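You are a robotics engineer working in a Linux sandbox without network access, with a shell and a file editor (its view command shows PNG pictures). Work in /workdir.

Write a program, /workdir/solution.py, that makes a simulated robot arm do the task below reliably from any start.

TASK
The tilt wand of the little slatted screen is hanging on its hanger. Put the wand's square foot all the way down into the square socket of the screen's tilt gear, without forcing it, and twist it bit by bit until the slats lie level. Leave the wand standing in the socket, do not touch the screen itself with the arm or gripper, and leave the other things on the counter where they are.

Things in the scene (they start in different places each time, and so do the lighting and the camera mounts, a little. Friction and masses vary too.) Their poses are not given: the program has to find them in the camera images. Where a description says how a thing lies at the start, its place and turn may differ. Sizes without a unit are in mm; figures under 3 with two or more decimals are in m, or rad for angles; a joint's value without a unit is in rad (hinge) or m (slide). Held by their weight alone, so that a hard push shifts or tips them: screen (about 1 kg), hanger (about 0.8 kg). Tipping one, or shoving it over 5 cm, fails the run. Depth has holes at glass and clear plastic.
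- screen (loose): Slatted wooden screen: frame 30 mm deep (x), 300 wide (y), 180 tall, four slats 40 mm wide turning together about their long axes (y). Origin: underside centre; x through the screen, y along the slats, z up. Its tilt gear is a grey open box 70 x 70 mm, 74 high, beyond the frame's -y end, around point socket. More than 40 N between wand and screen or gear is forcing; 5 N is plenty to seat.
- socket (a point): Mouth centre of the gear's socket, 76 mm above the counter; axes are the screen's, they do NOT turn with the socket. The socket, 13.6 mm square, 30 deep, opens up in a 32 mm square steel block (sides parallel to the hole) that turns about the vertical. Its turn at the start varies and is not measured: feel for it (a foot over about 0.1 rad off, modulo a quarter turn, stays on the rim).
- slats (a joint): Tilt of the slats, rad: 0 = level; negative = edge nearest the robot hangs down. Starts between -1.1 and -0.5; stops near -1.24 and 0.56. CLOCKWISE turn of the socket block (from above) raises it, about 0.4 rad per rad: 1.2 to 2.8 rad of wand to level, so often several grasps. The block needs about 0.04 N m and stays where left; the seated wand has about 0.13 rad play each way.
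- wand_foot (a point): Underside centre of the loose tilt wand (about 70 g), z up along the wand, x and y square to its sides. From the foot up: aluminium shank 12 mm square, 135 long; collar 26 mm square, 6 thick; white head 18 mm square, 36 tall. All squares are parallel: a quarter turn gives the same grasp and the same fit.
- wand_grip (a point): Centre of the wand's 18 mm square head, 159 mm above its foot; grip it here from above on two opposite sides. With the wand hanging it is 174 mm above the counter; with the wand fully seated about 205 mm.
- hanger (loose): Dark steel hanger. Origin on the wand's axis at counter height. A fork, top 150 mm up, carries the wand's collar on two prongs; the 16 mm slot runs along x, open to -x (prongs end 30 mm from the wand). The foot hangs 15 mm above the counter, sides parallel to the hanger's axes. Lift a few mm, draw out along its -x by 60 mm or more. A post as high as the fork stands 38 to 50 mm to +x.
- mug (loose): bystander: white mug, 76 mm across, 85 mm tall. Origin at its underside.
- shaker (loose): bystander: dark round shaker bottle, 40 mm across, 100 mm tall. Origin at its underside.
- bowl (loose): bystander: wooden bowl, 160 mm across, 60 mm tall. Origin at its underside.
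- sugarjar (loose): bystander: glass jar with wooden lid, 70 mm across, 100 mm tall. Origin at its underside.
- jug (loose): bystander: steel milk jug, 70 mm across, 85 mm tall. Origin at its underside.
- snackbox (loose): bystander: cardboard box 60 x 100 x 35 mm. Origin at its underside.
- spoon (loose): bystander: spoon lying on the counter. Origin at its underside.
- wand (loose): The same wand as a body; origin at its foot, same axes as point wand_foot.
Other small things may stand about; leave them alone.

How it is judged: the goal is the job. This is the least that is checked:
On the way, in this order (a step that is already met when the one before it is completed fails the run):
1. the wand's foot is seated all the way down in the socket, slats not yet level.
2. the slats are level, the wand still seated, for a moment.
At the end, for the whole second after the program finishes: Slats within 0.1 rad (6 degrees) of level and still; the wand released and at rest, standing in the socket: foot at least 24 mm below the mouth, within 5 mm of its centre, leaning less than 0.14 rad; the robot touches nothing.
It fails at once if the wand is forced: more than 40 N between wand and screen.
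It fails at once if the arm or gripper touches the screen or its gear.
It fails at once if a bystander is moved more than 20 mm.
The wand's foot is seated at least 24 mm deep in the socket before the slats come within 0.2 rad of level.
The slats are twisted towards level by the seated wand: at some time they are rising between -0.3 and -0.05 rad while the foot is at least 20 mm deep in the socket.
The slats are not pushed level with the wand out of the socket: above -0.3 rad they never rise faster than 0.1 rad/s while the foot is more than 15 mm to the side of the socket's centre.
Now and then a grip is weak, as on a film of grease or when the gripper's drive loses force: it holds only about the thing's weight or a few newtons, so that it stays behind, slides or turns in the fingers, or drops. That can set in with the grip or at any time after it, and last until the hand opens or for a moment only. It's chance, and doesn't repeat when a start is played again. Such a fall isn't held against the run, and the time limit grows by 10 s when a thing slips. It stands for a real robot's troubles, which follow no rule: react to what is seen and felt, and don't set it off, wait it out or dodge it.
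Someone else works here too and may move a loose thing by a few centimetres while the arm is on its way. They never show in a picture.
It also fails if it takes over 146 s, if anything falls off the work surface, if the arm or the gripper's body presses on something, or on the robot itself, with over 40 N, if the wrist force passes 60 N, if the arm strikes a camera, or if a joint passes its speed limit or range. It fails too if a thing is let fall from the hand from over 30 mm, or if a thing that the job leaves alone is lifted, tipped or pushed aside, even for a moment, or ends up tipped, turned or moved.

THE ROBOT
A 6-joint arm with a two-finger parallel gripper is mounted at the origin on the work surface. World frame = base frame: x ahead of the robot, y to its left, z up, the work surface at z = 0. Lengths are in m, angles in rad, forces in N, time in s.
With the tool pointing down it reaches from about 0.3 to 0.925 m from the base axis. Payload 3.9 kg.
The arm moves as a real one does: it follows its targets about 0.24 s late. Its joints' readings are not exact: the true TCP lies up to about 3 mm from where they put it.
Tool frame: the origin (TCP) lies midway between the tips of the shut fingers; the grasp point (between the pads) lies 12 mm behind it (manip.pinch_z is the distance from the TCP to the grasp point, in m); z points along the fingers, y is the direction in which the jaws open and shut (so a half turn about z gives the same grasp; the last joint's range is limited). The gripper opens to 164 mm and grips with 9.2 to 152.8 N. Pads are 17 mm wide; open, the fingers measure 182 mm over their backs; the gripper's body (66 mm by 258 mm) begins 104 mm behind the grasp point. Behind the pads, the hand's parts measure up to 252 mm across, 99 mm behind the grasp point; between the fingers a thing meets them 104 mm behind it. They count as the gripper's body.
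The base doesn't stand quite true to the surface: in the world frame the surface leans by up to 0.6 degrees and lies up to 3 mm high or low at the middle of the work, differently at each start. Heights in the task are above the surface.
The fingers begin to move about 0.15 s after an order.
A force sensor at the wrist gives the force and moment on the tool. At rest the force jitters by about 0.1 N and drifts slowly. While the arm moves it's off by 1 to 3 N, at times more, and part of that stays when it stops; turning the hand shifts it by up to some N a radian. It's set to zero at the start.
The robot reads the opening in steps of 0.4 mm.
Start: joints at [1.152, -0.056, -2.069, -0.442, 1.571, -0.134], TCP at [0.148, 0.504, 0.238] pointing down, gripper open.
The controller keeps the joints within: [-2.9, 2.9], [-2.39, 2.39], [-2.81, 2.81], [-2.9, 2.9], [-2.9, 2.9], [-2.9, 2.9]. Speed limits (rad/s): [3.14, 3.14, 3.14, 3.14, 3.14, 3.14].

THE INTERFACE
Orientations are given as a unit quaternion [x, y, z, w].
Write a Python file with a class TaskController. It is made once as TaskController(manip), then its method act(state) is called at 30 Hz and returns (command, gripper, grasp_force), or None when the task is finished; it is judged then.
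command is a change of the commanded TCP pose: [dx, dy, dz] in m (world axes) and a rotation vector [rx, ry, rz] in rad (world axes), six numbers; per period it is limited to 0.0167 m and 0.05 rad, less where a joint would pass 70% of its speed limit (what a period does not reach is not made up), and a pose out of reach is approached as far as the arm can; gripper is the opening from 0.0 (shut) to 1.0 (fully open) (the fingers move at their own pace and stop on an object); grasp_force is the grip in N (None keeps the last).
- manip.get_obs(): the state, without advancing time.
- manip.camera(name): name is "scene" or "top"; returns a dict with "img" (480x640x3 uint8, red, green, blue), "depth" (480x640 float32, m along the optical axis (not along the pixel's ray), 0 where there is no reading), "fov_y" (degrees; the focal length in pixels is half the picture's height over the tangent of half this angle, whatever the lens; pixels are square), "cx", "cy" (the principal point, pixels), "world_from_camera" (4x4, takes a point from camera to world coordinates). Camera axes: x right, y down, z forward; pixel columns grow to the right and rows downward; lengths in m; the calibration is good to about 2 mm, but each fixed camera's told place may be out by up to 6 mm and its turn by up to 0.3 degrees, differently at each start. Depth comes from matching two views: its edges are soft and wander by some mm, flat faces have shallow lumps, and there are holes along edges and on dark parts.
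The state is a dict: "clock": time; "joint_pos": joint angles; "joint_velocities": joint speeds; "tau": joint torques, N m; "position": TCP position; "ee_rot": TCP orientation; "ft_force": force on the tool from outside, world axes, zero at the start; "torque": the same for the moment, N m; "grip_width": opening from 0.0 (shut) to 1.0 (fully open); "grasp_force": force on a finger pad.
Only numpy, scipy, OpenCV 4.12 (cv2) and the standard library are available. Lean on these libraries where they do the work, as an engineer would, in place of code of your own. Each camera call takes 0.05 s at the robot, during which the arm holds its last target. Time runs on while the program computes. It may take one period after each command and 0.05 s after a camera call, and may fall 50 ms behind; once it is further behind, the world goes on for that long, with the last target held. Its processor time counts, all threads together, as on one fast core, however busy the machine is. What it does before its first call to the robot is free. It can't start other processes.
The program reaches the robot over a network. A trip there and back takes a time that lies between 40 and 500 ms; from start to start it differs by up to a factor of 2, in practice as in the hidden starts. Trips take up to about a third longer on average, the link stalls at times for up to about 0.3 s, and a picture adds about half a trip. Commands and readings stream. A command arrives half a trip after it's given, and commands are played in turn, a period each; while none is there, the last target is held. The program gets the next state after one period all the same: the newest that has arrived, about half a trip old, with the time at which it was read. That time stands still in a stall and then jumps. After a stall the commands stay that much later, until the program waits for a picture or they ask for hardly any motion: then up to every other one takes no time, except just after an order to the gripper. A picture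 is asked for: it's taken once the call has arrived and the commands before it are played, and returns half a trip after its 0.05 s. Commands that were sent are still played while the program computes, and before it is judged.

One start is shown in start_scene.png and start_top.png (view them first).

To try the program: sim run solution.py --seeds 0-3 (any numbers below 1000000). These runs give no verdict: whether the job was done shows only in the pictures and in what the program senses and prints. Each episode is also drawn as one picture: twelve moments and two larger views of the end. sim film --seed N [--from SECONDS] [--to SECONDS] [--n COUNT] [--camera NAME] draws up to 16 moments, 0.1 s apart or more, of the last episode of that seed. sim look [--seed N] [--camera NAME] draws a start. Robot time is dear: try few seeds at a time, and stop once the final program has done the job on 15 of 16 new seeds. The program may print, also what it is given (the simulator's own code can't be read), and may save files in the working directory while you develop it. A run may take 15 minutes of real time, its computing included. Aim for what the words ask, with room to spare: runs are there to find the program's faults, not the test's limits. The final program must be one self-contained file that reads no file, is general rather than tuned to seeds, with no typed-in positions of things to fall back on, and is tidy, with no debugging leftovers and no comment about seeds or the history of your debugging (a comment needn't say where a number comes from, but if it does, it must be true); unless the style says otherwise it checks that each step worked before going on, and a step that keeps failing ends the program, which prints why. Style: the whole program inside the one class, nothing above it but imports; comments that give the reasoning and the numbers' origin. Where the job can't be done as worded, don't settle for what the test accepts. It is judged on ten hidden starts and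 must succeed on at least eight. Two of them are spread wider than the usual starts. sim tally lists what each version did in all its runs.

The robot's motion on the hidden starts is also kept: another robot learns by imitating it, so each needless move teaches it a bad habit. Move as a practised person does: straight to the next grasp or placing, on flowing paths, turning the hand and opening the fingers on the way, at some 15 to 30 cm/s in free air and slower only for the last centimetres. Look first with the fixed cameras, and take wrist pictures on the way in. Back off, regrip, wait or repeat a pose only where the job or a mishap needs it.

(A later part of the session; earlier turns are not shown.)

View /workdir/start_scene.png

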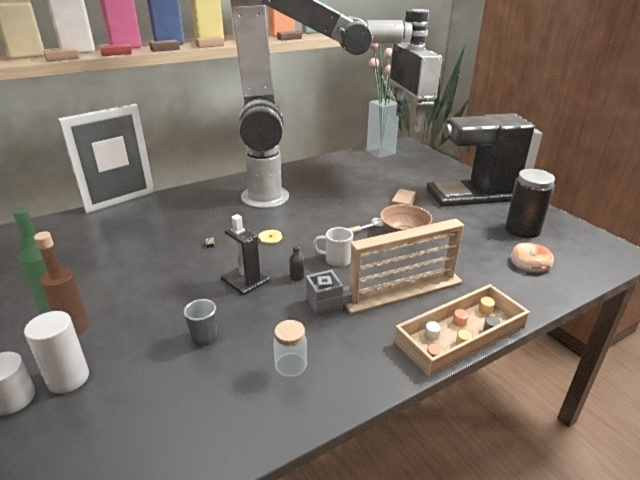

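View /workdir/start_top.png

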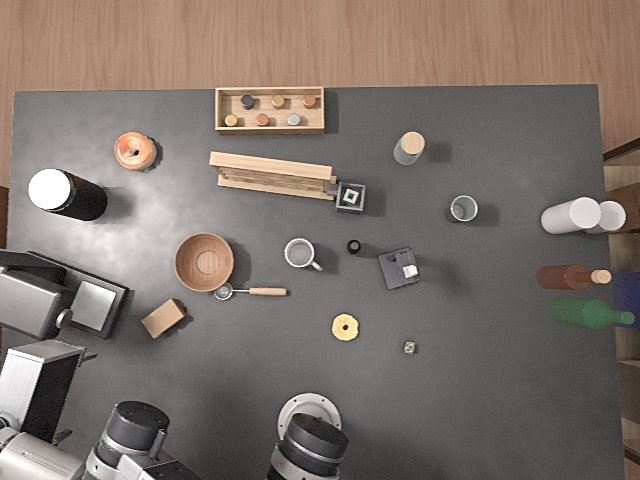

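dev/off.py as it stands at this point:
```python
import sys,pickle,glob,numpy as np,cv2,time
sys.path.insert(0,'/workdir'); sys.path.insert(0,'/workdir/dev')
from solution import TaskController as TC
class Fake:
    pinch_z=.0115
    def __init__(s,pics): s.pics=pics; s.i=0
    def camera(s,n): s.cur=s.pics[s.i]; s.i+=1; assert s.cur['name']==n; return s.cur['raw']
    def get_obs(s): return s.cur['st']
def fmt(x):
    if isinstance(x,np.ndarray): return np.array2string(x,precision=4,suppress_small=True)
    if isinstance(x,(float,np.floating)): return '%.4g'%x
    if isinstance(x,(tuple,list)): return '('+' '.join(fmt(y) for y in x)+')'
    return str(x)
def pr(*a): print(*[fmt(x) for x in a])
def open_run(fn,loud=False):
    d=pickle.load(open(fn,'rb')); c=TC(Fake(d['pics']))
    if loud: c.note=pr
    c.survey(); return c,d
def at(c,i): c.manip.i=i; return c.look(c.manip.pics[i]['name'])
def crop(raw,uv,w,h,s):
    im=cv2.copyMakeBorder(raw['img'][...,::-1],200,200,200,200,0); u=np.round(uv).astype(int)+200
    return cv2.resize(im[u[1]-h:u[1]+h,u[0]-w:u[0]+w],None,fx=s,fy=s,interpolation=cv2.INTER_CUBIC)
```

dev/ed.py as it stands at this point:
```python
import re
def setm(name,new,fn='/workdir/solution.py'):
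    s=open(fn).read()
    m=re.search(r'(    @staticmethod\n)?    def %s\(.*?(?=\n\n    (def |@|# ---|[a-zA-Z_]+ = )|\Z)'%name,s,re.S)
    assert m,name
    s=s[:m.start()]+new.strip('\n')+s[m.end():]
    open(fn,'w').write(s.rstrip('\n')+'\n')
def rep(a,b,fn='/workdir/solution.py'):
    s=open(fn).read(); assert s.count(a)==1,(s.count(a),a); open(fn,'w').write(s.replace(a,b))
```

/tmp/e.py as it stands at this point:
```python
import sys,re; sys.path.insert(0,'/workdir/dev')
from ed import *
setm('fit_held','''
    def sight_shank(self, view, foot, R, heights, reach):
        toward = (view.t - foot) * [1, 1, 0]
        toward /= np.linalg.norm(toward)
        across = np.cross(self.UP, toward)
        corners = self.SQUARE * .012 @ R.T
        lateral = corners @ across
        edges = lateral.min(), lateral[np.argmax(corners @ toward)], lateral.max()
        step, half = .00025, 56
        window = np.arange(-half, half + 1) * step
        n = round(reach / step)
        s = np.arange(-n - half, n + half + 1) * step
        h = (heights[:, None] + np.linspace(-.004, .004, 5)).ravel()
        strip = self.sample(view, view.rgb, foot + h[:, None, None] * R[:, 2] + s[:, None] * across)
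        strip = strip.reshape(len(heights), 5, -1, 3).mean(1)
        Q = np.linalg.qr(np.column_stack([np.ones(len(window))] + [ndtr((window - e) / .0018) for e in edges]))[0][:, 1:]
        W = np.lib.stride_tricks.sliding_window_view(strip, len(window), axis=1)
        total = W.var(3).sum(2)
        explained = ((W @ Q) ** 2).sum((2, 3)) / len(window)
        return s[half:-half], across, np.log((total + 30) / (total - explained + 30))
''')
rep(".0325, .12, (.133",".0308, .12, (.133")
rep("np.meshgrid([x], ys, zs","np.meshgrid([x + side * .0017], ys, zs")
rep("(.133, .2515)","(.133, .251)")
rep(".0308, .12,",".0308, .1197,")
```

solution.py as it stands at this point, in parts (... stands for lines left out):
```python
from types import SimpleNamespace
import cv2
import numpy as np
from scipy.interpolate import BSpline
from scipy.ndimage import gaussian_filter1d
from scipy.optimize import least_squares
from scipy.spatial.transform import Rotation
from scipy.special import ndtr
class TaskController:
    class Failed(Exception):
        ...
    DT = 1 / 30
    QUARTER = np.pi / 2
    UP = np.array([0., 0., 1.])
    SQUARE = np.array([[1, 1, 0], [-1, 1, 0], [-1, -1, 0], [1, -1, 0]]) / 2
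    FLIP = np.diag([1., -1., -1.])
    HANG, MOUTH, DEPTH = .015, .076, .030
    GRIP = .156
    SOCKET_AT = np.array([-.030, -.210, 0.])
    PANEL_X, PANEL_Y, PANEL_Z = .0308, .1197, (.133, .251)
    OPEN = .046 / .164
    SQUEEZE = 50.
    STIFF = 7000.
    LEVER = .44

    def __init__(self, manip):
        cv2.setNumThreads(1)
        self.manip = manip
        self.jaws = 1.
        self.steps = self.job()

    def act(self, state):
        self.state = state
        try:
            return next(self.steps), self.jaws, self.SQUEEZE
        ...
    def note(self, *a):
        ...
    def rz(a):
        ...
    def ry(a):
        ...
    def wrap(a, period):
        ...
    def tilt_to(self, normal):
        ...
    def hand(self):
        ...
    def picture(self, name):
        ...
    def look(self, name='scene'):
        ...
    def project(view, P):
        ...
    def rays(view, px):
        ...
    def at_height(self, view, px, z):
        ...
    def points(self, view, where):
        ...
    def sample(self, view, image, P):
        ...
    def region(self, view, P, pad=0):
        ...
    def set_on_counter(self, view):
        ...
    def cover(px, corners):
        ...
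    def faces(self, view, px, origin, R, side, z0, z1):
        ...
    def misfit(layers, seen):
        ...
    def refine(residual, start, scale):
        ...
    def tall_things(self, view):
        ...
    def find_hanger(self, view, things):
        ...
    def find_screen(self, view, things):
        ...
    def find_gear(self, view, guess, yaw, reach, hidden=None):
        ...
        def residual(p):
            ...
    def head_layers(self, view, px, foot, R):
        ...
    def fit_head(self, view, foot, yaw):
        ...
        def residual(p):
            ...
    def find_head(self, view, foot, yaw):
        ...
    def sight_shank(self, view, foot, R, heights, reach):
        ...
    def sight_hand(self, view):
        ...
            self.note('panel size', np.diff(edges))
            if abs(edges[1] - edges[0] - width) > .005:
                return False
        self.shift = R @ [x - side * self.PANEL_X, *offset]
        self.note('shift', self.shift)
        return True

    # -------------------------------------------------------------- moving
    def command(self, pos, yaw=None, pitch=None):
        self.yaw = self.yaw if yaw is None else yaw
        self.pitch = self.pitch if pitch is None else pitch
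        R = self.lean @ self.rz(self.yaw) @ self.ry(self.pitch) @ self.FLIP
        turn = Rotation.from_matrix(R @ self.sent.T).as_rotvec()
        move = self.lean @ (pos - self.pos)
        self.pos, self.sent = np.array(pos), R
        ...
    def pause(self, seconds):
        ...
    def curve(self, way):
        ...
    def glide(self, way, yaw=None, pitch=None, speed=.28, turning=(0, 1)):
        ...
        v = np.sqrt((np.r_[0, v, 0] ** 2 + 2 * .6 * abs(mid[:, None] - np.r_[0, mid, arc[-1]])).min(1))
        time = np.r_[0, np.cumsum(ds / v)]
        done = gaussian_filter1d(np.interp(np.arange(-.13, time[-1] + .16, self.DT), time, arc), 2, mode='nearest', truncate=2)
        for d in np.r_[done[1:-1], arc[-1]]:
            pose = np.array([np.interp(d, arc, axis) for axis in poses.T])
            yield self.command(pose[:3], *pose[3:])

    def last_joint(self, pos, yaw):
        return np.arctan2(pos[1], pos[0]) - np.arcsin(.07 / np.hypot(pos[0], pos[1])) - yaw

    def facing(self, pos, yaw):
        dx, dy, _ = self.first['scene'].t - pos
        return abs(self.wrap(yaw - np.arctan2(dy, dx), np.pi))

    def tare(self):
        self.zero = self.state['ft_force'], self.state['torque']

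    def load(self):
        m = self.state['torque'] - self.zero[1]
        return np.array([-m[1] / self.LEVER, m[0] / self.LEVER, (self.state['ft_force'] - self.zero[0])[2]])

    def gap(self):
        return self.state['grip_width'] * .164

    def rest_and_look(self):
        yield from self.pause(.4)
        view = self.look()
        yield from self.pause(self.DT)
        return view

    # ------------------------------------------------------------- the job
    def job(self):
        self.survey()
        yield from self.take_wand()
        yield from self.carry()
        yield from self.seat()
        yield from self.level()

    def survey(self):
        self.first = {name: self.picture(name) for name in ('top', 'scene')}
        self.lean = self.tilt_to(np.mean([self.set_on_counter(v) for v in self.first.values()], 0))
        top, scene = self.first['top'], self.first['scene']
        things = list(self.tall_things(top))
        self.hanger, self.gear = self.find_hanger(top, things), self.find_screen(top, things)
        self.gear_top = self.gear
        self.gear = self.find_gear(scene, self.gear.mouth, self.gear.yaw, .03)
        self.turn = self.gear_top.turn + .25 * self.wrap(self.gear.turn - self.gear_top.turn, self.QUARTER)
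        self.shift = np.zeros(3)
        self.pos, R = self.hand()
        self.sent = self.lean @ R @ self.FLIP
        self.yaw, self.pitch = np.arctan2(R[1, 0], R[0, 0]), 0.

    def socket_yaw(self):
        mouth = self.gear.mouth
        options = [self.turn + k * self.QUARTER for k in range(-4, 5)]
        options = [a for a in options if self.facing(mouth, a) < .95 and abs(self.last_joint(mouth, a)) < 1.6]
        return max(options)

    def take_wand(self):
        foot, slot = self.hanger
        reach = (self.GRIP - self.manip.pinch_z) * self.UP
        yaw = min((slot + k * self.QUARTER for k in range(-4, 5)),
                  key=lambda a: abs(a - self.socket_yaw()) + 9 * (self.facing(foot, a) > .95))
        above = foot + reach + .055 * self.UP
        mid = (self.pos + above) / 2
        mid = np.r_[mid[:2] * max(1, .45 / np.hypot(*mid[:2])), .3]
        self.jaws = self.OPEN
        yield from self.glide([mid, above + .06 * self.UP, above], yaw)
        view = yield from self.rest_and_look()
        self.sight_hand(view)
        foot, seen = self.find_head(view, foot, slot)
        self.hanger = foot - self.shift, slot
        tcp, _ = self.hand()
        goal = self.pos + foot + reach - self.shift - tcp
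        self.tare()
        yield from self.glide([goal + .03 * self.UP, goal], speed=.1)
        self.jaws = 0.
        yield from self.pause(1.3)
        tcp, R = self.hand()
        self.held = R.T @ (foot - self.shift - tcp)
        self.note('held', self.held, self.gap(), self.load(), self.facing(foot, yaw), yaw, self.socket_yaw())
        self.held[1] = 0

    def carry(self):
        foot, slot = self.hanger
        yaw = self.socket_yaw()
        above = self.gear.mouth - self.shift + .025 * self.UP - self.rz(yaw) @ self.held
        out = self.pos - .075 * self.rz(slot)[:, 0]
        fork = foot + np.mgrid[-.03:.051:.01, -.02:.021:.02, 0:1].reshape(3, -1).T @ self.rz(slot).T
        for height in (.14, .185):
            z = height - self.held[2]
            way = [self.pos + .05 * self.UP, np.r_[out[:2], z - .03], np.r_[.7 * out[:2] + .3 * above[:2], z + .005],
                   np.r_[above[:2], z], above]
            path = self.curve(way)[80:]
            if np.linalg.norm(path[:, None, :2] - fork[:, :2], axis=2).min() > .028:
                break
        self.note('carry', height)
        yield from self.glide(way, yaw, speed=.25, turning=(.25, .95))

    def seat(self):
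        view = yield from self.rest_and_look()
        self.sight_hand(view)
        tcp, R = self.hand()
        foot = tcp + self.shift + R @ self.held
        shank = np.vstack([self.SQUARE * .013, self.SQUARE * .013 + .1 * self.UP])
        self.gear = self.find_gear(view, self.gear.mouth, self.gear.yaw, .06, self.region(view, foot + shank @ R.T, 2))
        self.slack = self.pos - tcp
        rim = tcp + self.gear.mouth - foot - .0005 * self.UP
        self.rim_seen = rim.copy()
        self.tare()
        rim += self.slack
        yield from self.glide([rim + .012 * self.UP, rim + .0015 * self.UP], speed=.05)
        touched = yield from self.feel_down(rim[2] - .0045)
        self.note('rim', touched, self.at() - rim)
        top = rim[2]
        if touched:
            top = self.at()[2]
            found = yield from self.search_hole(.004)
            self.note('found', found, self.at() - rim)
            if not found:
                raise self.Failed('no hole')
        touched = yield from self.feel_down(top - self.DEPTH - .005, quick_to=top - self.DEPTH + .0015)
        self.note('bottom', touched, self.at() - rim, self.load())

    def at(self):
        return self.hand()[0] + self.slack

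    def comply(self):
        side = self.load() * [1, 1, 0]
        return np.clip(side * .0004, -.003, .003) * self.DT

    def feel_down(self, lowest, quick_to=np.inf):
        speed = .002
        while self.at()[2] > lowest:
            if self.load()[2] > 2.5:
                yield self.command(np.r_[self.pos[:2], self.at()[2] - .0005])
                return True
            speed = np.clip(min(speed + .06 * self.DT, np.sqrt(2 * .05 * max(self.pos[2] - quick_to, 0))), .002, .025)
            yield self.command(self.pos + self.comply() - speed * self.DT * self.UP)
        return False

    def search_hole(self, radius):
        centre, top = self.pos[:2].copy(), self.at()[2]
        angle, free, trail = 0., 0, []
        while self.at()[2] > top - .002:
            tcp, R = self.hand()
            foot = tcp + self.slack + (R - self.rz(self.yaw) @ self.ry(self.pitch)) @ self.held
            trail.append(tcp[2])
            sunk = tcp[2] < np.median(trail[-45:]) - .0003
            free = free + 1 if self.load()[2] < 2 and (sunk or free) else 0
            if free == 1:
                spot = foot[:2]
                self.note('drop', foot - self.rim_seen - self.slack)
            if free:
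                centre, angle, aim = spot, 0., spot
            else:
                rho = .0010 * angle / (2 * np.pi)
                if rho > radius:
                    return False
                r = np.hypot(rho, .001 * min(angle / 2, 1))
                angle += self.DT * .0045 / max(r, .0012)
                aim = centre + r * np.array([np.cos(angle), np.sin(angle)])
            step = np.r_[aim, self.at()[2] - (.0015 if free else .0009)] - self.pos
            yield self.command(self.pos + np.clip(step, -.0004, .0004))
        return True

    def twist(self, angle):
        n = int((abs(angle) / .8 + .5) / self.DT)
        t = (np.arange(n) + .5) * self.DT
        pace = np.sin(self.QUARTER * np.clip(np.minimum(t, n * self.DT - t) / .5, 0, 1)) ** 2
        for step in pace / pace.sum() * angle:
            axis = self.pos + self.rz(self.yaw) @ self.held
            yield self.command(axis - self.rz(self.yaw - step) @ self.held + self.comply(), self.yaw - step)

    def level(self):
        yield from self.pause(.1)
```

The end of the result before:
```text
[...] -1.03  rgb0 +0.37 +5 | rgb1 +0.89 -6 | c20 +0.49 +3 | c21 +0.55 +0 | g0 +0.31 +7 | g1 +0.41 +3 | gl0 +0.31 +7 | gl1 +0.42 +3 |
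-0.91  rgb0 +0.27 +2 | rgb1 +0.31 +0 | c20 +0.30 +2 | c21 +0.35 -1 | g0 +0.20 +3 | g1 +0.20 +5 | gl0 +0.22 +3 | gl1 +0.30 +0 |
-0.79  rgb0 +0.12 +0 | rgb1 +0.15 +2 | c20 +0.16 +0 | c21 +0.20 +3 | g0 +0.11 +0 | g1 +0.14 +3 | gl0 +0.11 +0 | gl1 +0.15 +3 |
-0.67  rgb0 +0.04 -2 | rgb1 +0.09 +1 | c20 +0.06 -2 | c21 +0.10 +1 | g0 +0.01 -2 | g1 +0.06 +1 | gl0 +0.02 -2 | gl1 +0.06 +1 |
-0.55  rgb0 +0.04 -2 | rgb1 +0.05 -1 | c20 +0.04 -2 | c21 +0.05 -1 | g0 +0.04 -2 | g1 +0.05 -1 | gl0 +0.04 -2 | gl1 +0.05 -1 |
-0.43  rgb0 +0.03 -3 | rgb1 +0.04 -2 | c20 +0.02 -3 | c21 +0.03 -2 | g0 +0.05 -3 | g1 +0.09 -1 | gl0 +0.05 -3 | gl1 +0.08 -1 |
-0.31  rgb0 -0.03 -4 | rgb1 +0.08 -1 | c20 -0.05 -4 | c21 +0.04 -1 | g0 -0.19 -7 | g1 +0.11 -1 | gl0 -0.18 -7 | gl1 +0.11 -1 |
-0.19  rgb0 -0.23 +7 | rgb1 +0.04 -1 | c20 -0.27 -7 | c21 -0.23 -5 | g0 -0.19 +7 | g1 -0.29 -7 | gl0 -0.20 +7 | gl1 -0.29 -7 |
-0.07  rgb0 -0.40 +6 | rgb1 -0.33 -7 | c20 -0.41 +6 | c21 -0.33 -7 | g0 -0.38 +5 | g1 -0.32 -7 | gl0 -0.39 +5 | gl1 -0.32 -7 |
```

```bash
cd /workdir; cp solution.py dev/v1.py; python3 - <<'E'
s=open('solution.py').read()
i=s.index("    def last_joint(self"); s=s[:i]
s=s.replace("    # -------------------------------------------------------------- moving\n",'''    def slat_strips(self, view):
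        R = self.rz(self.gear.yaw)
        origin = self.gear.mouth - R @ self.SOCKET_AT - self.MOUTH * self.UP
        ys, zs = np.linspace(-.112, .1, 60), np.arange(.035, .147, .001)
        rgb = self.sample(view, view.rgb, origin + ys[:, None, None] * R[:, 1] + zs[:, None] * self.UP)
        return rgb.reshape(10, 6, -1, 3).mean(1) @ [[.2, 1.5], [.2, 0], [.2, -1.5]], zs, (view.t - origin) @ R

    def slat_misfit(self, view):
        strips, zs, eye = self.slat_strips(view)
        seen = np.concatenate([strips[:, k:len(zs) - 14 + k] for k in range(2, 13)])
        z = zs[7:-7]
        across, thick = np.array([[-1, -1, 1, 1], [-1, 1, -1, 1]]) * [[.02], [.0015]]
        cost = []
        for a in self.TILTS:
            x = across * np.cos(a) + thick * np.sin(a)
            h = self.SLATS[:, None] - across * np.sin(a) + thick * np.cos(a)
            h = eye[2] + (h - eye[2]) * eye[0] / (eye[0] - x)
            low, high = h.min(1), np.minimum(h.max(1), np.r_[h.min(1)[1:] - .0005, 1])
            above_low, above_high = (ndtr((z - e[:, None]) / .0035) for e in (low, high))
            wood, gaps = above_low - above_high, above_high[:-1] - above_low[1:]
            shading = (wood * (z - self.SLATS[:, None])).sum(0) / .02
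            error = self.misfit([*wood, *gaps, shading], np.hstack(seen)).reshape(len(z), 11, 10, 2)
            cost.append(np.log((error ** 2).mean((0, 3)) + 3).mean(1).min())
        return np.array(cost)

    def openness(self, view, wide_open):
        now, zs, _ = self.slat_strips(view)
        before = self.slat_strips(wide_open)[0]
        slats = np.searchsorted(zs, self.SLATS[1:3])
        gaps = np.searchsorted(zs, (self.SLATS[1:] + self.SLATS[:-1]) / 2)
        wood = now[:, slats].mean(1, keepdims=True)
        behind = before[:, gaps] - wood
        return ((now[:, gaps] - wood) * behind).sum() / (behind ** 2).sum()

    # -------------------------------------------------------------- moving
''')
s=s.replace("    LEVER = .44\n","""    LEVER = .44
    RATIO, PLAY = .4, .135
    SLATS = .0365 + .037 * np.arange(4)
    TILTS = np.arange(-1.3, .01, .02)
    LAST_JOINT = 2.8
""")
s+='''    def facing(self, pos, yaw):
        dx, dy, _ = self.first['scene'].t - pos
        return abs(self.wrap(yaw - np.arctan2(dy, dx), 2 * np.pi))

    def tare(self):
        self.zero = self.state['ft_force'], self.state['torque']

    def load(self):
        m = self.state['torque'] - self.zero[1]
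        return np.array([-m[1] / self.LEVER, m[0] / self.LEVER, (self.state['ft_force'] - self.zero[0])[2]])

    def comply(self):
        return np.clip(self.load() * [.0004, .0004, 0], -.003, .003) * self.DT

    def gap(self):
        return self.state['grip_width'] * .164

    def holding(self):
        return .0165 < self.gap() < .0192

    def rest_and_look(self):
        yield from self.pause(.4)
        view = self.look()
        yield from self.pause(self.DT)
        return view

    def until(self, motion, stop):
        for step in motion:
            yield step
            if stop():
                move, turn = self.lean.T @ step[:3], step[5]
                for share in np.linspace(1, 0, 8)[1:-1]:
                    yield self.command(self.pos + share * move, self.yaw + share * turn)
                return False
        return True

    def close(self):
        self.jaws = 0.
        steady, last = 0, self.gap()
        for _ in range(round(2.5 / self.DT)):
            yield from self.pause(self.DT)
            steady = steady + 1 if self.gap() < .03 and abs(self.gap() - last) < .0005 else 0
            last = self.gap()
            if steady >= 2 and self.state['grasp_force'] > .5 * self.SQUEEZE:
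                return self.holding()
        return False

    def open(self, gap):
        self.jaws = gap / .164
        for _ in range(round(2.5 / self.DT)):
            if self.gap() > .7 * gap:
                return
            yield from self.pause(self.DT)
        raise self.Failed('the fingers do not open')

    # ------------------------------------------------------------- the job
    def job(self):
        self.survey()
        yield from self.fetch()
        yield from self.seat()
        yield from self.level()
        yield from self.open(.05)
        yield from self.glide([self.pos + .07 * self.UP], speed=.2)

    def survey(self):
        self.first = {name: self.picture(name) for name in ('top', 'scene')}
        self.lean = self.tilt_to(np.mean([self.set_on_counter(v) for v in self.first.values()], 0))
        top, scene = self.first['top'], self.first['scene']
        for _ in range(3):
            things = list(self.tall_things(top))
            self.hanger, plan = self.find_hanger(top, things), self.find_screen(top, things)
            self.gear = plan and self.find_gear(scene, plan.mouth, plan.yaw, .03)
            if self.hanger and self.gear:
                break
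            top, scene = self.look('top'), self.look('scene')
        else:
            raise self.Failed('cannot see the ' + ('tilt gear' if self.hanger else 'wand on its hanger'))
        self.gear_top = plan
        self.gear.turn = plan.turn + .25 * self.wrap(self.gear.turn - plan.turn, self.QUARTER)
        self.gear.yaw = (self.gear.yaw + plan.yaw) / 2
        self.shift = np.zeros(3)
        self.pos, R = self.hand()
        self.sent = self.lean @ R @ self.FLIP
        self.yaw, self.pitch = np.arctan2(R[1, 0], R[0, 0]), 0.

    def to_square(self, turn, least):
        return (turn - self.gear.yaw - least) % self.QUARTER + least

    def socket_yaw(self):
        mouth = self.gear.mouth
        twist = self.to_square(self.gear.turn, 1.3) + self.PLAY
        options = [self.gear.turn + k * self.QUARTER for k in range(-4, 5)]
        options = [a for a in options if self.facing(mouth, a) < .95]
        base = np.arctan2(mouth[1], mouth[0]) - np.arcsin(.07 / np.hypot(mouth[0], mouth[1]))
        return min(options, key=lambda a: self.facing(mouth, a) + (base - a + twist > self.LAST_JOINT))

    def fetch(self):
        foot, slot = self.hanger
        reach = (self.GRIP - self.manip.pinch_z) * self.UP
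        yaw = min((slot + k * self.QUARTER for k in range(-4, 5)),
                  key=lambda a: abs(a - self.socket_yaw()) + 9 * (self.facing(foot, a) > .9))
        above = foot + reach + .055 * self.UP
        mid = (self.pos + above) / 2
        way = [np.r_[mid[:2] * max(1, .45 / np.hypot(*mid[:2])), .3], above + .06 * self.UP, above]
        for _ in range(4):
            self.jaws = self.OPEN
            yield from self.glide(way, yaw)
            foot, slot = self.hanger
            for _ in range(3):
                view = yield from self.rest_and_look()
                head = self.sight_hand(view) and self.find_head(view, foot, slot)
                if head:
                    break
            else:
                raise self.Failed('cannot see the wand on its hanger below the hand')
            turned = self.wrap(head[1] - slot, self.QUARTER)
            if abs(turned) > .1 or np.linalg.norm(head[0] - self.shift - foot) > .015:
                slot, yaw = slot + turned, yaw + turned
            foot = head[0] - self.shift
            self.hanger = foot, slot
            goal = self.pos + foot + reach - self.hand()[0]
            self.tare()
            yield from self.glide([np.r_[goal[:2], self.pos[2]], goal + .035 * self.UP, goal], yaw, speed=.12, turning=(0, .5))
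            yield from self.pause(.3)
            if (yield from self.close()):
                tcp, R = self.hand()
                self.held = R.T @ (foot - tcp) * [1, 0, 1]
                self.note('held', self.held, self.gap(), self.load(), self.facing(foot, yaw), yaw, self.socket_yaw())
                if (yield from self.until(self.carry(), lambda: self.gap() < .014)):
                    return
            self.note('GRIP FAILED', self.gap(), self.state['grasp_force'])
            yield from self.open(.046)
            above = foot + reach + .055 * self.UP
            way = [np.r_[self.pos[:2], max(self.pos[2], above[2])], above + .02 * self.UP, above]
        raise self.Failed('the wand does not stay in the hand')

    def carry(self):
        foot, slot = self.hanger
        yaw = self.socket_yaw()
        above = self.gear.mouth - self.shift + .025 * self.UP - self.rz(yaw) @ self.held
        out = self.pos - .075 * self.rz(slot)[:, 0]
        fork = foot + np.mgrid[-.03:.051:.01, -.02:.021:.02, 0:1].reshape(3, -1).T @ self.rz(slot).T
        for height in (.14, .185):
            z = height - self.held[2]
            way = [self.pos + .05 * self.UP, np.r_[out[:2], z - .03], np.r_[.7 * out[:2] + .3 * above[:2], z + .005],
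                   np.r_[above[:2], z], above]
            path = self.curve(way)[80:]
            if np.linalg.norm(path[:, None, :2] - fork[:, :2], axis=2).min() > .028:
                break
        self.note('carry', height)
        yield from self.glide(way, yaw, speed=.25, turning=(.25, .95))

    def seat(self):
        for attempt in range(4):
            view = yield from self.rest_and_look()
            self.sight_hand(view)
            tcp, R = self.hand()
            foot = tcp + self.shift + R @ self.held
            shank = np.vstack([self.SQUARE * .013, self.SQUARE * .013 + .1 * self.UP])
            gear = self.find_gear(view, self.gear.mouth, self.gear.yaw, .06, self.region(view, foot + shank @ R.T, 2))
            if not gear:
                continue
            if np.linalg.norm(gear.mouth - self.gear.mouth) > .003:
                self.note('SCREEN MOVED')
                gear.turn = self.gear.turn + gear.yaw - self.gear.yaw
                self.gear = gear
            self.gear.mouth = gear.mouth
            self.wide_open = view
            s, across, match = self.sight_shank(view, foot, R, np.arange(.014, .12, .01), .0045)
            self.note('shank', s[match.mean(0).argmax()], match.mean(0).max())
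            foot += across * s[match.mean(0).argmax()]
            yaw = self.yaw + self.wrap(self.gear.turn - self.yaw, self.QUARTER)
            rim = tcp + gear.mouth - foot + (self.rz(self.yaw) - self.rz(yaw)) @ self.held - .0005 * self.UP
            self.slack = self.pos - tcp
            self.rim_seen, self.across = rim.copy(), across
            self.tare()
            aim = rim + self.slack
            yield from self.glide([np.r_[aim[:2], self.pos[2]], aim + .012 * self.UP, aim + .002 * self.UP], yaw, speed=.08)
            top = rim[2]
            touched = yield from self.feel_down(top - .004)
            self.note('rim', touched, self.hand()[0] - rim)
            if touched:
                top = self.hand()[0][2]
            if not touched or (yield from self.search_hole(.003 + .001 * attempt)):
                self.note('in', self.hand()[0] - rim)
                touched = yield from self.feel_down(top - self.DEPTH - .006, quick_to=top - self.DEPTH + .0015)
                d = self.hand()[0] - rim
                self.note('bottom', touched, 'along %.1f lat %.1f z %.1f' % (d @ np.cross(across, self.UP) * 1e3, d @ across * 1e3, d[2] * 1e3), self.load())
                if touched and self.hand()[0][2] < top - self.DEPTH + .003:
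                    return
            self.note('RETRY')
            yield from self.glide([np.r_[self.pos[:2], aim[2] + .025]], speed=.08)
        raise self.Failed('the foot does not go into the socket')

    def feel_down(self, lowest, quick_to=np.inf):
        speed = .002
        while self.hand()[0][2] > lowest:
            if self.load()[2] > 2.5:
                yield self.command(np.r_[self.pos[:2], self.hand()[0][2] - .0002])
                return True
            speed = np.clip(min(speed + .06 * self.DT, np.sqrt(2 * .05 * max(self.pos[2] - quick_to, 0))), .002, .025)
            yield self.command(self.pos + self.comply() - speed * self.DT * self.UP)
        return False

    def search_hole(self, radius):
        centre, top = self.pos[:2].copy(), self.hand()[0][2]
        outward = centre / np.linalg.norm(centre)
        angle, lead, free, trail = np.pi, .0005, 0, []
        while self.hand()[0][2] > top - .002:
            tcp, R = self.hand()
            force = self.load()[2]
            trail.append(tcp[2])
            sunk = tcp[2] < np.median(trail[-45:]) - .0003
            free = free + 1 if force < 2 and (sunk or free) else 0
            if free == 1:
                centre = (tcp + self.slack + (R - self.rz(self.yaw) @ self.ry(self.pitch)) @ self.held)[:2]
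                self.note('drop', centre - (self.rim_seen + self.slack)[:2])
            if free:
                angle, aim = 0., np.r_[centre, tcp[2] - .0015]
            else:
                rho = .0012 * angle / (2 * np.pi)
                if rho > radius:
                    return False
                r = np.hypot(rho, .0011)
                angle += self.DT * .005 / r
                if len(trail) > 30:
                    lead = np.clip(lead + .5 * (5.5 - force) / self.STIFF * self.DT, .0001, .0012)
                aim = np.r_[centre - .001 * outward + r * np.array([np.cos(angle), np.sin(angle)]), np.median(trail[-15:]) - lead]
            yield self.command(self.pos + np.clip(aim - self.pos, -.0004, .0004))
        return True

    def swivel(self, angle, speed, yielding):
        n = int((abs(angle) / speed + .4) / self.DT)
        t = (np.arange(n) + .5) * self.DT
        pace = np.sin(self.QUARTER * np.clip(np.minimum(t, n * self.DT - t) / .4, 0, 1)) ** 2
        for step in pace / pace.sum() * angle:
            swing = (self.rz(self.yaw) - self.rz(self.yaw + step)) @ self.held
            yield self.command(self.pos + swing + yielding * self.comply(), self.yaw + step)

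    def regrip(self, back):
        for _ in range(3):
            yield from self.open(.056)
            yield from self.swivel(back, 1.3, False)
            yield from self.pause(.25)
            if (yield from self.close()):
                return
            back = .4
        raise self.Failed('cannot grip the standing wand again')

    def room(self):
        _, R = self.hand()
        behind = self.wrap(np.arctan2(R[1, 0], R[0, 0]) - self.yaw, 2 * np.pi)
        return self.LAST_JOINT - self.state['joint_pos'][5] - behind

    def twist(self, angle, total):
        if angle + self.PLAY > self.room():
            yield from self.regrip(self.QUARTER * np.ceil((total + self.PLAY - self.room()) / self.QUARTER))
        goal = self.block - angle - np.sign(angle) * self.PLAY + self.wrap(self.yaw - self.block, 2 * np.pi) - self.wrap(self.yaw - self.block, self.QUARTER)
        done = yield from self.until(self.swivel(goal - self.yaw, .8, True), lambda: not self.holding())
        self.block -= angle
        return done

    def level(self):
        self.block = self.gear.turn
        seen = [(self.block, self.slat_misfit(self.wide_open))]
        left = self.to_square(self.block, 1.05)
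        for _ in range(8):
            bit = left - .95 if left > 1.15 else left
            if not (yield from self.twist(bit, left)):
                self.note('TWIST SLIP', self.gap())
                raise self.Failed('slip')
            left -= bit
            view = yield from self.rest_and_look()
            self.note('twisted', bit, left, self.yaw, self.state['joint_pos'][5], self.load(), 'open', self.openness(view, self.wide_open))
            if abs(left) < .01 and self.openness(view, self.wide_open) < .6:
                return
            seen.append((self.block, self.slat_misfit(view)))
            cost = sum(np.interp(self.TILTS + self.RATIO * (self.block - block), self.TILTS, c, left=9) for block, c in seen)
            left = -self.TILTS[cost.argmin()] / self.RATIO
            square = self.to_square(self.block, left - self.QUARTER / 2)
            self.note('slats', -left * .4, -square * .4, 'last alone', self.TILTS[seen[-1][1].argmin()])
            if abs(square - left) < .45:
                left = square
        raise self.Failed('the slats do not come level')
'''
open('solution.py','w').write(s)
E
cat > dev/a14.py <<'E'
from off import *
for fn in sorted(glob.glob('data/x2_*')):
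    c,d=open_run(fn)
    if len(d['pics'])<6: continue
    need=c.to_square(c.gear.turn,1.2); y0=d['pics'][4]['vars']['yaw']; print(fn,'a0',-.4*need); ref=at(c,3); C0=c.slat_misfit(ref)
    for i in range(4,len(d['pics'])):
        v=at(c,i); tw=max(y0-d['pics'][i]['vars']['yaw']-.135,0); tr=-.4*(need-tw); t=time.time(); C=c.slat_misfit(v); t=time.time()-t
        J=C+np.interp(c.TILTS-.4*tw,c.TILTS,C0,left=9)
        pr(tr,'alone',c.TILTS[C.argmin()]-tr,'joint',c.TILTS[J.argmin()]-tr,'open',c.openness(v,ref),t)
E
python3 dev/a14.py
```

```text
data/x2_51972.pkl a0 -0.7569950134492367
-0.757 alone 0.217 joint 0.217 open 1.038 0.03705
-0.691 alone 0.091 joint -0.109 open 1.066 0.04287
-0.571 alone 0.031 joint -0.009005 open 1.032 0.04283
-0.451 alone 0.011 joint 0.011 open 0.9827 0.04403
-0.331 alone 0.011 joint -0.009005 open 0.8236 0.0441
-0.211 alone 0.031 joint 0.191 open 0.5449 0.03292
data/x2_6675.pkl a0 -0.7493500446885472
-0.7494 alone 0.2694 joint 0.2694 open 1.009 0.04027
-0.6834 alone 0.1634 joint -0.09665 open 1.012 0.04182
-0.5634 alone -0.2566 joint -0.2166 open 0.9888 0.03932
-0.4434 alone 0.00335 joint 0.00335 open 0.9453 0.03982
-0.3234 alone 0.00335 joint 0.00335 open 0.84 0.04138
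-0.2034 alone 0.02335 joint 0.00335 open 0.6639 0.03922
-0.08335 alone -1.197 joint -0.05665 open 0.3775 0.03933
0.03665 alone -1.217 joint -0.1366 open 0.114 0.03658
0.1566 alone -1.297 joint -0.1566 open 0.05999 0.04283
0.2766 alone -1.477 joint -0.2766 open 0.0641 0.04502
0.3966 alone -1.657 joint -0.3966 open 0.04358 0.04372
data/x2_7294.pkl a0 -0.5941897862727158
-0.5942 alone -0.2058 joint -0.2058 open 0.9876 0.03501
-0.5482 alone -0.03181 joint 0.00819 open 0.9834 0.03099
-0.4482 alone -0.01181 joint -0.01181 open 0.9888 0.03909
-0.3482 alone -0.03181 joint -0.03181 open 0.9441 0.03925
-0.2482 alone -0.05181 joint -0.03181 open 0.8639 0.03479
-0.1482 alone -0.07181 joint -0.09181 open 0.7072 0.02983
-0.04819 alone -1.132 joint -0.09181 open 0.5158 0.02918
0.05181 alone -1.352 joint -0.05181 open 0.2921 0.03052
0.1518 alone -0.1518 joint -0.1518 open 0.2514 0.03633
0.2518 alone -0.2518 joint -0.2518 open 0.1796 0.03605
0.3518 alone -0.3518 joint -0.3518 open 0.1125 0.02978
0.4518 alone -0.4518 joint -0.4518 open 0.0779 0.03249
0.5518 alone -0.5518 joint -0.5518 open 0.05129 0.03238
data/x2_80091.pkl a0 -1.0937751290778088
-1.094 alone 0.03378 joint 0.03378 open 1.031 0.0471
-1.028 alone -0.03222 joint -0.01222 open 1.072 0.04486
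-0.9078 alone -0.09222 joint -0.05222 open 1.07 0.03304
-0.7878 alone 0.1678 joint 0.1478 open 1.032 0.02705
-0.6678 alone 0.08778 joint 0.06778 open 1.046 0.02703
-0.5478 alone 0.04778 joint 0.04778 open 1.074 0.02681
-0.4278 alone 0.02778 joint 0.02778 open 0.9764 0.02607
-0.3078 alone 0.04778 joint 0.02778 open 0.5946 0.02802
-0.1878 alone -0.9922 joint 0.08778 open 0.08541 0.02938
-0.06778 alone -1.032 joint 0.02778 open -0.1861 0.0398
```

```bash
cd /workdir; cat > /tmp/e.py <<'E'
import sys,re; sys.path.insert(0,'/workdir/dev')
from ed import *
setm('twist','''
    def twist(self, angle):
        lead = self.wrap(self.yaw - self.block, self.QUARTER)
        done = yield from self.until(self.swivel(-angle - np.sign(angle) * self.PLAY - lead, .8, True),
                                     lambda: not self.holding())
        self.block -= angle
        if done:
            return
''')
s=open('solution.py').read()
i=s.index("    def twist(self")
s=s[:i]+'''    def twist(self, angle):
        play = np.sign(angle) * self.PLAY
        start, turn = self.yaw, -angle - play - self.wrap(self.yaw - self.block, self.QUARTER)
        yield from self.until(self.swivel(turn, .8, True), lambda: not self.holding())
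        view = yield from self.rest_and_look()
        lag = 0
        if not self.holding():
            self.note('TWIST SLIP', self.gap(), self.state['grasp_force'])
            if self.gap() < .016:
                raise self.Failed('the head has left the fingers')
            lag = np.sign(angle) * (np.pi / 4 - np.arccos(min(self.gap() / .0179 / np.sqrt(2), 1)))
            yield from self.regrip(lag)
        short = np.clip((self.yaw - start - turn) / angle, 0, 1)
        self.block -= angle * (1 - short)
        return angle * (1 - short), view

    def level(self):
        self.block = self.gear.turn
        seen = [(self.block, self.slat_misfit(self.wide_open))]
        left = self.to_square(self.block, 1.05)
        eye = self.slat_strips(self.wide_open)[2]
        best_seen = (np.arctan2(eye[2] - .09, eye[0]) - .33) / self.RATIO
        for bits in range(10):
            if bits and left + self.PLAY > self.room():
                yield from self.regrip(self.QUARTER * np.ceil((left + self.PLAY - self.room()) / self.QUARTER))
            bit = left - best_seen if left > best_seen + .2 else left
            bit, view = yield from self.twist(min(bit, self.room() - self.PLAY))
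            left -= bit
            self.note('twisted', bit, left, self.yaw, self.state['joint_pos'][5], self.load(), 'open', self.openness(view, self.wide_open))
            if abs(left) < .03:
                if self.openness(view, self.wide_open) < .72:
                    return
                seen, left = [(self.block, self.slat_misfit(view))], self.QUARTER
            elif abs(left - best_seen) < .2:
                seen.append((self.block, self.slat_misfit(view)))
                cost = sum(np.interp(self.TILTS + self.RATIO * (self.block - block), self.TILTS, c, left=9) for block, c in seen)
                left = -self.TILTS[cost.argmin()] / self.RATIO
                square = self.to_square(self.block, left - self.QUARTER / 2)
                self.note('slats', -left * .4, -square * .4, 'last alone', self.TILTS[seen[-1][1].argmin()])
                if abs(square - left) < .45:
                    left = square
        raise self.Failed('the slats do not come level')
'''
open('solution.py','w').write(s)
E
python3 /tmp/e.py; cat > dev/go.sh <<'E'
#!/bin/bash
cd /workdir; cat solution.py dev/wrap.py $2 > dev/run.py; sim run dev/run.py --seeds $1 | grep -v 'panel size\|coarse\|drawn'
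E
chmod +x dev/go.sh; dev/go.sh 8-11
```

```text
seed 8: stopped at 6.77 s: the arm or the gripper's body pressed on something with over 40 N (6.77 s, 0.08 s of it while the program computed)
  peaks (forces smoothed over 0.04 s; joint_speed as a share of its limit): {'wrist_N': 42.35, 'joint_speed': 0.6}
  printed:
    1.4 hanger 0.2089 [ 0.4367 -0.2555  0.015 ] -0.02273
    1.4 gear 0.8829 0.321 [ 0.66   -0.1393  0.076 ] [-0.0375  0.6923]
    1.4 gear 0.8685 0.2877 [ 0.6712 -0.1406  0.076 ] [-0.031   0.7373]
seed 9: stopped at 6.15 s: the arm or the gripper's body pressed on something with over 40 N (6.15 s, 0.09 s of it while the program computed)
  peaks (forces smoothed over 0.04 s; joint_speed as a share of its limit): {'wrist_N': 75.63, 'joint_speed': 0.6}
  printed:
    1.0 hanger 0.2966 [ 0.5203 -0.35    0.015 ] -0.1677
    1.0 gear 0.778 0.4142 [ 0.6039 -0.0716  0.076 ] [0.1144 1.2769]
    1.0 gear 0.611 0.4833 [ 0.5931 -0.0703  0.076 ] [0.118  1.2886]
seed 10: ran (28.39 s, 0.09 s of it while the program computed)
  peaks (forces smoothed over 0.04 s; joint_speed as a share of its limit): {'wrist_N': 10.88, 'joint_speed': 0.25}
  printed:
    0.8 hanger 0.2121 [ 0.5018 -0.4576  0.015 ] -0.197
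    0.8 gear 0.8877 0.3897 [ 0.5622 -0.0408  0.076 ] [-0.1478  0.1548]
    0.8 gear 0.7678 0.398 [ 0.5666 -0.0363  0.076 ] [-0.1398  0.1706]
    6.3 shift [ 0.0017  0.0063 -0.002 ]
    6.3 head 0.9008 [ 0.5058 -0.4518  0.015 ] -0.2534 0.2568
    8.4 held [-0.      0.     -0.1441] 0.0179 [-0.0477  0.0711  0.6213] 0.02728 -0.197 0.1588
    8.4 carry 0.14
    12.2 shift [ 0.0013  0.0034 -0.0025]
    12.2 gear 0.7343 0.3761 [ 0.5667 -0.0363  0.076 ] [-0.1344  0.1944]
    12.2 shank 0.00125 3.311
    16.5 rim False [ 0.     0.    -0.004]
    16.5 in [ 0.     0.    -0.004]
    19.9 bottom True along 0.7 lat -0.3 z -30.7 [-0.5751  0.2747  3.5847]
    22.7 twisted 1.015 0.8581 -0.9915 0.7882 [ 0.29   -0.758   7.4551] open 0.8621
    22.7 slats -0.34 -0.3432 last alone -0.34
    25.1 twisted 0.8581 9.992e-16 -1.85 1.646 [ 0.8564 -1.6338  2.9966] open 0.1643
    key 6675
seed 11: stopped at 6.79 s: the arm or the gripper's body pressed on something with over 40 N (6.79 s, 0.08 s of it while the program computed)
  peaks (forces smoothed over 0.04 s; joint_speed as a share of its limit): {'wrist_N': 59.75, 'joint_speed': 0.55}
  printed:
    1.4 hanger 0.1915 [ 0.6193 -0.2991  0.015 ] -0.2543
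    1.4 gear 0.8734 0.3145 [ 0.5663 -0.1342  0.076 ] [ 0.0545 -0.0551]
    1.4 gear 0.7957 0.5028 [ 0.5702 -0.1401  0.076 ] [0.0751 1.4592]
4 run
```

```bash
cd /workdir; python3 - <<'E'
import sys; sys.path.insert(0,'dev')
from ed import *
rep("return abs(self.wrap(yaw - np.arctan2(dy, dx), 2 * np.pi))","return abs(yaw - np.arctan2(dy, dx))")
E
dev/go.sh 8-9;  dev/go.sh 11-14
```

```text
seed 8: ran (52.0 s, 0.08 s of it while the program computed)
  peaks (forces smoothed over 0.04 s; joint_speed as a share of its limit): {'wrist_N': 11.4, 'joint_speed': 0.42}
  printed:
    1.4 hanger 0.2089 [ 0.4367 -0.2555  0.015 ] -0.02273
    1.4 gear 0.8829 0.321 [ 0.66   -0.1393  0.076 ] [-0.0375  0.6923]
    1.4 gear 0.8685 0.2877 [ 0.6712 -0.1406  0.076 ] [-0.031   0.7373]
    6.3 shift [0.0073 0.001  0.0008]
    6.3 head 0.8877 [ 0.4477 -0.2562  0.015 ] -0.08065 0.3132
    8.4 held [-0.0002  0.     -0.1443] 0.0179 [-0.0587  0.0617 -0.0821] 0.3306 -0.02273 -0.8672
    8.4 carry 0.185
    12.4 shift [ 0.0075 -0.0019  0.0015]
    12.4 gear 0.8084 0.3115 [ 0.6712 -0.1406  0.076 ] [-0.0298  0.7451]
    12.4 shank 0.0015 1.686
    14.9 rim True [ 0.0002 -0.     -0.0001]
    20.3 RETRY
    22.0 shift [ 0.0072 -0.0014 -0.0004]
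    22.0 gear 0.7993 0.3255 [ 0.6712 -0.1406  0.076 ] [-0.0297  0.752 ]
    22.0 shank 0.00175 2.121
    25.7 rim True [ 0.0003  0.0001 -0.002 ]
    33.7 drop [ 0.0016 -0.003 ]
    35.5 in [ 0.0017 -0.0025 -0.004 ]
    38.7 bottom True along 3.1 lat -0.1 z -31.8 [-0.9494  0.0041  3.411 ]
    41.9 twisted 1.293 1.016 -2.295 1.981 [-1.875   1.1136  5.9722] open 0.935
    41.9 slats -0.4 -0.4063 last alone -0.36
    48.6 twisted 1.016 0 -1.74 1.428 [-0.5254  2.04    1.9326] open 0.02838
    key 97484
seed 9: ran (34.38 s, 0.09 s of it while the program computed)
  peaks (forces smoothed over 0.04 s; joint_speed as a share of its limit): {'wrist_N': 10.83, 'joint_speed': 0.42}
  printed:
    1.0 hanger 0.2966 [ 0.5203 -0.35    0.015 ] -0.1677
    1.0 gear 0.778 0.4142 [ 0.6039 -0.0716  0.076 ] [0.1144 1.2769]
    1.0 gear 0.611 0.4833 [ 0.5931 -0.0703  0.076 ] [0.118  1.2886]
    6.2 shift [-0.0047  0.0049  0.0008]
    6.2 head 0.9235 [ 0.5091 -0.3455  0.015 ] -0.185 0.2725
    8.3 held [-0.0002  0.     -0.1444] 0.0179 [0.0061 0.0405 0.4439] 0.114 -0.1677 -0.2909
    8.3 carry 0.14
    11.7 shift [-0.0057  0.0033  0.0008]
    11.7 gear 0.5787 0.4757 [ 0.5928 -0.0704  0.076 ] [0.1216 1.2967]
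    11.7 shank -0.00025 3.921
    14.3 rim True [ 0.0002  0.0001 -0.0003]
    15.3 drop [-0.0012 -0.0003]
    16.8 in [-0.0012 -0.0002 -0.0023]
    19.9 bottom True along -0.4 lat -1.0 z -30.2 [-0.6684  0.1626  4.2673]
    22.9 twisted 1.164 0 -1.59 1.35 [ 1.3909 -1.3835  2.5188] open 1.054
    28.2 twisted 0.4733 1.098 -0.4921 0.2522 [-0.0982 -0.7207  3.5703] open 1.039
    28.2 slats -0.42 -0.439 last alone -0.42
    31.0 twisted 1.098 0 -1.59 1.35 [-0.3519 -0.906   9.9542] open -0.1764
    key 80091
2 run
seed 11: ran (28.82 s, 0.08 s of it while the program computed)
  peaks (forces smoothed over 0.04 s; joint_speed as a share of its limit): {'wrist_N': 13.7, 'joint_speed': 0.25}
  printed:
    1.4 hanger 0.1915 [ 0.6193 -0.2991  0.015 ] -0.2543
    1.4 gear 0.8734 0.3145 [ 0.5663 -0.1342  0.076 ] [ 0.0545 -0.0551]
    1.4 gear 0.7957 0.5028 [ 0.5702 -0.1401  0.076 ] [0.0751 1.4592]
    6.8 shift [-0.0036 -0.0028  0.0076]
    6.8 head 0.928 [ 0.6241 -0.3053  0.015 ] -0.2584 0.238
    9.1 held [-0.0002  0.     -0.1445] 0.0179 [-0.1764  0.0478  0.5529] 0.1228 -0.2543 -0.06924
    9.1 carry 0.14
    12.2 shift [-0.0038 -0.0041  0.0061]
    12.2 gear 0.7187 0.5424 [ 0.5707 -0.1402  0.076 ] [0.0763 1.4153]
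    12.2 shank 0.00075 2.198
    16.7 rim False [ 0.     0.    -0.004]
    16.7 in [ 0.     0.    -0.004]
    20.1 bottom True along 0.4 lat 0.2 z -30.4 [-0.5122  0.2534  3.2594]
    22.4 twisted 0.3893 1.047 -0.5935 0.2425 [ 1.2167 -0.8155  2.4053] open 0.8463
    22.4 slats -0.38 -0.419 last alone -0.4
    25.2 twisted 1.047 1.776e-15 -1.641 1.29 [-0.9597  0.7095  4.8026] open -0.05114
    key 63052
seed 12: ran (32.07 s, 0.13 s of it while the program computed)
  peaks (forces smoothed over 0.04 s; joint_speed as a share of its limit): {'wrist_N': 12.67, 'joint_speed': 0.42}
  printed:
    0.8 hanger 0.2501 [ 0.5074 -0.3499  0.015 ] -0.302
    0.8 gear 0.8294 0.3453 [0.465  0.0589 0.076 ] [-0.124   0.8901]
    0.8 gear 0.4951 0.5749 [0.4673 0.0551 0.076 ] [-0.1358  0.9388]
    6.1 shift [0.0014 0.0029 0.0075]
    6.1 head 0.949 [ 0.5079 -0.3506  0.015 ] -0.3441 0.1592
    8.2 held [-0.0001  0.     -0.1443] 0.0179 [-0.0787  0.1146  0.5457] 0.01869 -0.302 -0.6685
    8.2 carry 0.14
    11.9 shift [0.0012 0.0002 0.0056]
    11.9 gear 0.4367 0.6228 [0.467 0.055 0.076] [-0.1066  0.9562]
    11.9 shank 0.00075 2.863
    16.1 rim False [-0.0001  0.     -0.004 ]
    16.1 in [-0.0001  0.     -0.004 ]
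    19.3 bottom True along 0.1 lat -0.0 z -30.8 [-0.5545 -0.0828  3.4925]
    23.1 twisted 1.863 0.7402 -2.666 2.633 [ 1.656  -0.3255  6.0778] open 1.109
    23.1 slats -0.26 -0.2961 last alone -0.26
    28.8 twisted 0.7402 0 -1.836 1.804 [0.5174 0.2696 0.9694] open 0.5308
    key 72321
seed 13: ran (40.33 s, 0.13 s of it while the program computed)
  peaks (forces smoothed over 0.04 s; joint_speed as a share of its limit): {'wrist_N': 10.46, 'joint_speed': 0.42}
  printed:
    1.0 hanger 0.3037 [ 0.5342 -0.1891  0.015 ] 0.09504
    1.0 gear 0.8935 0.3189 [ 0.6605 -0.1315  0.076 ] [-0.0968  0.9515]
    1.0 gear 0.7663 0.4197 [ 0.6533 -0.1328  0.076 ] [-0.0799  0.9623]
    5.8 shift [-0.007   0.004   0.0016]
    5.8 head 0.7876 [ 0.5263 -0.1897  0.015 ] -0.04852 0.2928
    7.8 held [-0.0001  0.     -0.1445] 0.0179 [-0.1028  0.0483  0.5389] 0.3987 -0.04852 -0.6166
    7.8 carry 0.185
    11.1 shift [-0.0058  0.0024  0.0027]
    11.1 gear 0.7068 0.4357 [ 0.6531 -0.1328  0.076 ] [-0.0729  0.9724]
    11.1 shank 0.0015 3.062
    13.2 rim True [ 0.0002 -0.0001  0.0007]
    18.6 RETRY
    20.2 shift [-0.006   0.0028  0.0013]
    20.2 gear 0.7345 0.4458 [ 0.6531 -0.1329  0.076 ] [-0.0672  0.9617]
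    20.2 shank 0.001 2.331
    23.3 rim True [ 0.0003 -0.0001 -0.0009]
    23.7 drop [ 0.0005 -0.0002]
    24.6 in [-0.0008 -0.0008 -0.0031]
    27.4 bottom True along 0.8 lat 0.1 z -30.6 [-0.4924  0.      3.0287]
    30.9 twisted 1.59 1.023 -2.342 2.029 [-1.4416 -1.4278  7.0003] open 1.069
    30.9 slats -0.4 -0.4094 last alone -0.4
    37.1 twisted 1.023 2.22e-16 -1.794 1.482 [-0.5295  0.9124  0.9771] open -0.1375
    key 2856
seed 14: ran (46.96 s, 0.07 s of it while the program computed)
  peaks (forces smoothed over 0.04 s; joint_speed as a share of its limit): {'wrist_N': 10.89, 'joint_speed': 0.25}
  printed:
    1.0 hanger 0.165 [ 0.5292 -0.2866  0.015 ] 0.5126
    1.0 gear 0.8112 0.36 [ 0.6228 -0.1212  0.076 ] [0.1559 0.3584]
    1.0 gear 0.6849 0.4801 [ 0.6232 -0.1238  0.076 ] [0.1521 0.3578]
    6.2 shift [-0.003   0.0037  0.0053]
    6.2 head 0.7994 [ 0.5291 -0.2873  0.015 ] 0.4444 0.2804
    8.4 held [-0.0002  0.     -0.1445] 0.0179 [-0.1027  0.137   0.7205] 0.8752 0.5126 0.3582
    8.4 carry 0.185
    12.0 shift [-0.0017  0.0011  0.0064]
    12.0 gear 0.6194 0.4778 [ 0.6233 -0.1236  0.076 ] [0.1484 0.3298]
    12.0 shank 0.0005 3.203
    13.9 rim True [0.0001 0.     0.001 ]
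    19.3 RETRY
    21.2 shift [-0.0023  0.0016  0.005 ]
    21.2 gear 0.6338 0.4872 [ 0.6233 -0.1237  0.076 ] [0.1493 0.3457]
    21.2 shank 0.00025 2.932
    23.9 rim True [ 0.0003 -0.0001 -0.0003]
    31.8 drop [ 0.0017 -0.002 ]
    34.0 drop [-0.0003 -0.0024]
    34.9 in [ 0.0011 -0.0016 -0.0024]
    38.1 bottom True along 1.4 lat -2.1 z -30.3 [-0.4495  0.2334  3.3469]
    40.5 twisted 0.599 1.176 -0.3758 0.06163 [ 0.6905 -1.5706  6.0486] open 0.8749
    40.5 slats -0.44 -0.4704 last alone -0.46
    43.5 twisted 1.176 0 -1.552 1.236 [-2.3376 -0.9779  7.8725] open -0.2838
    key 86359
4 run
```

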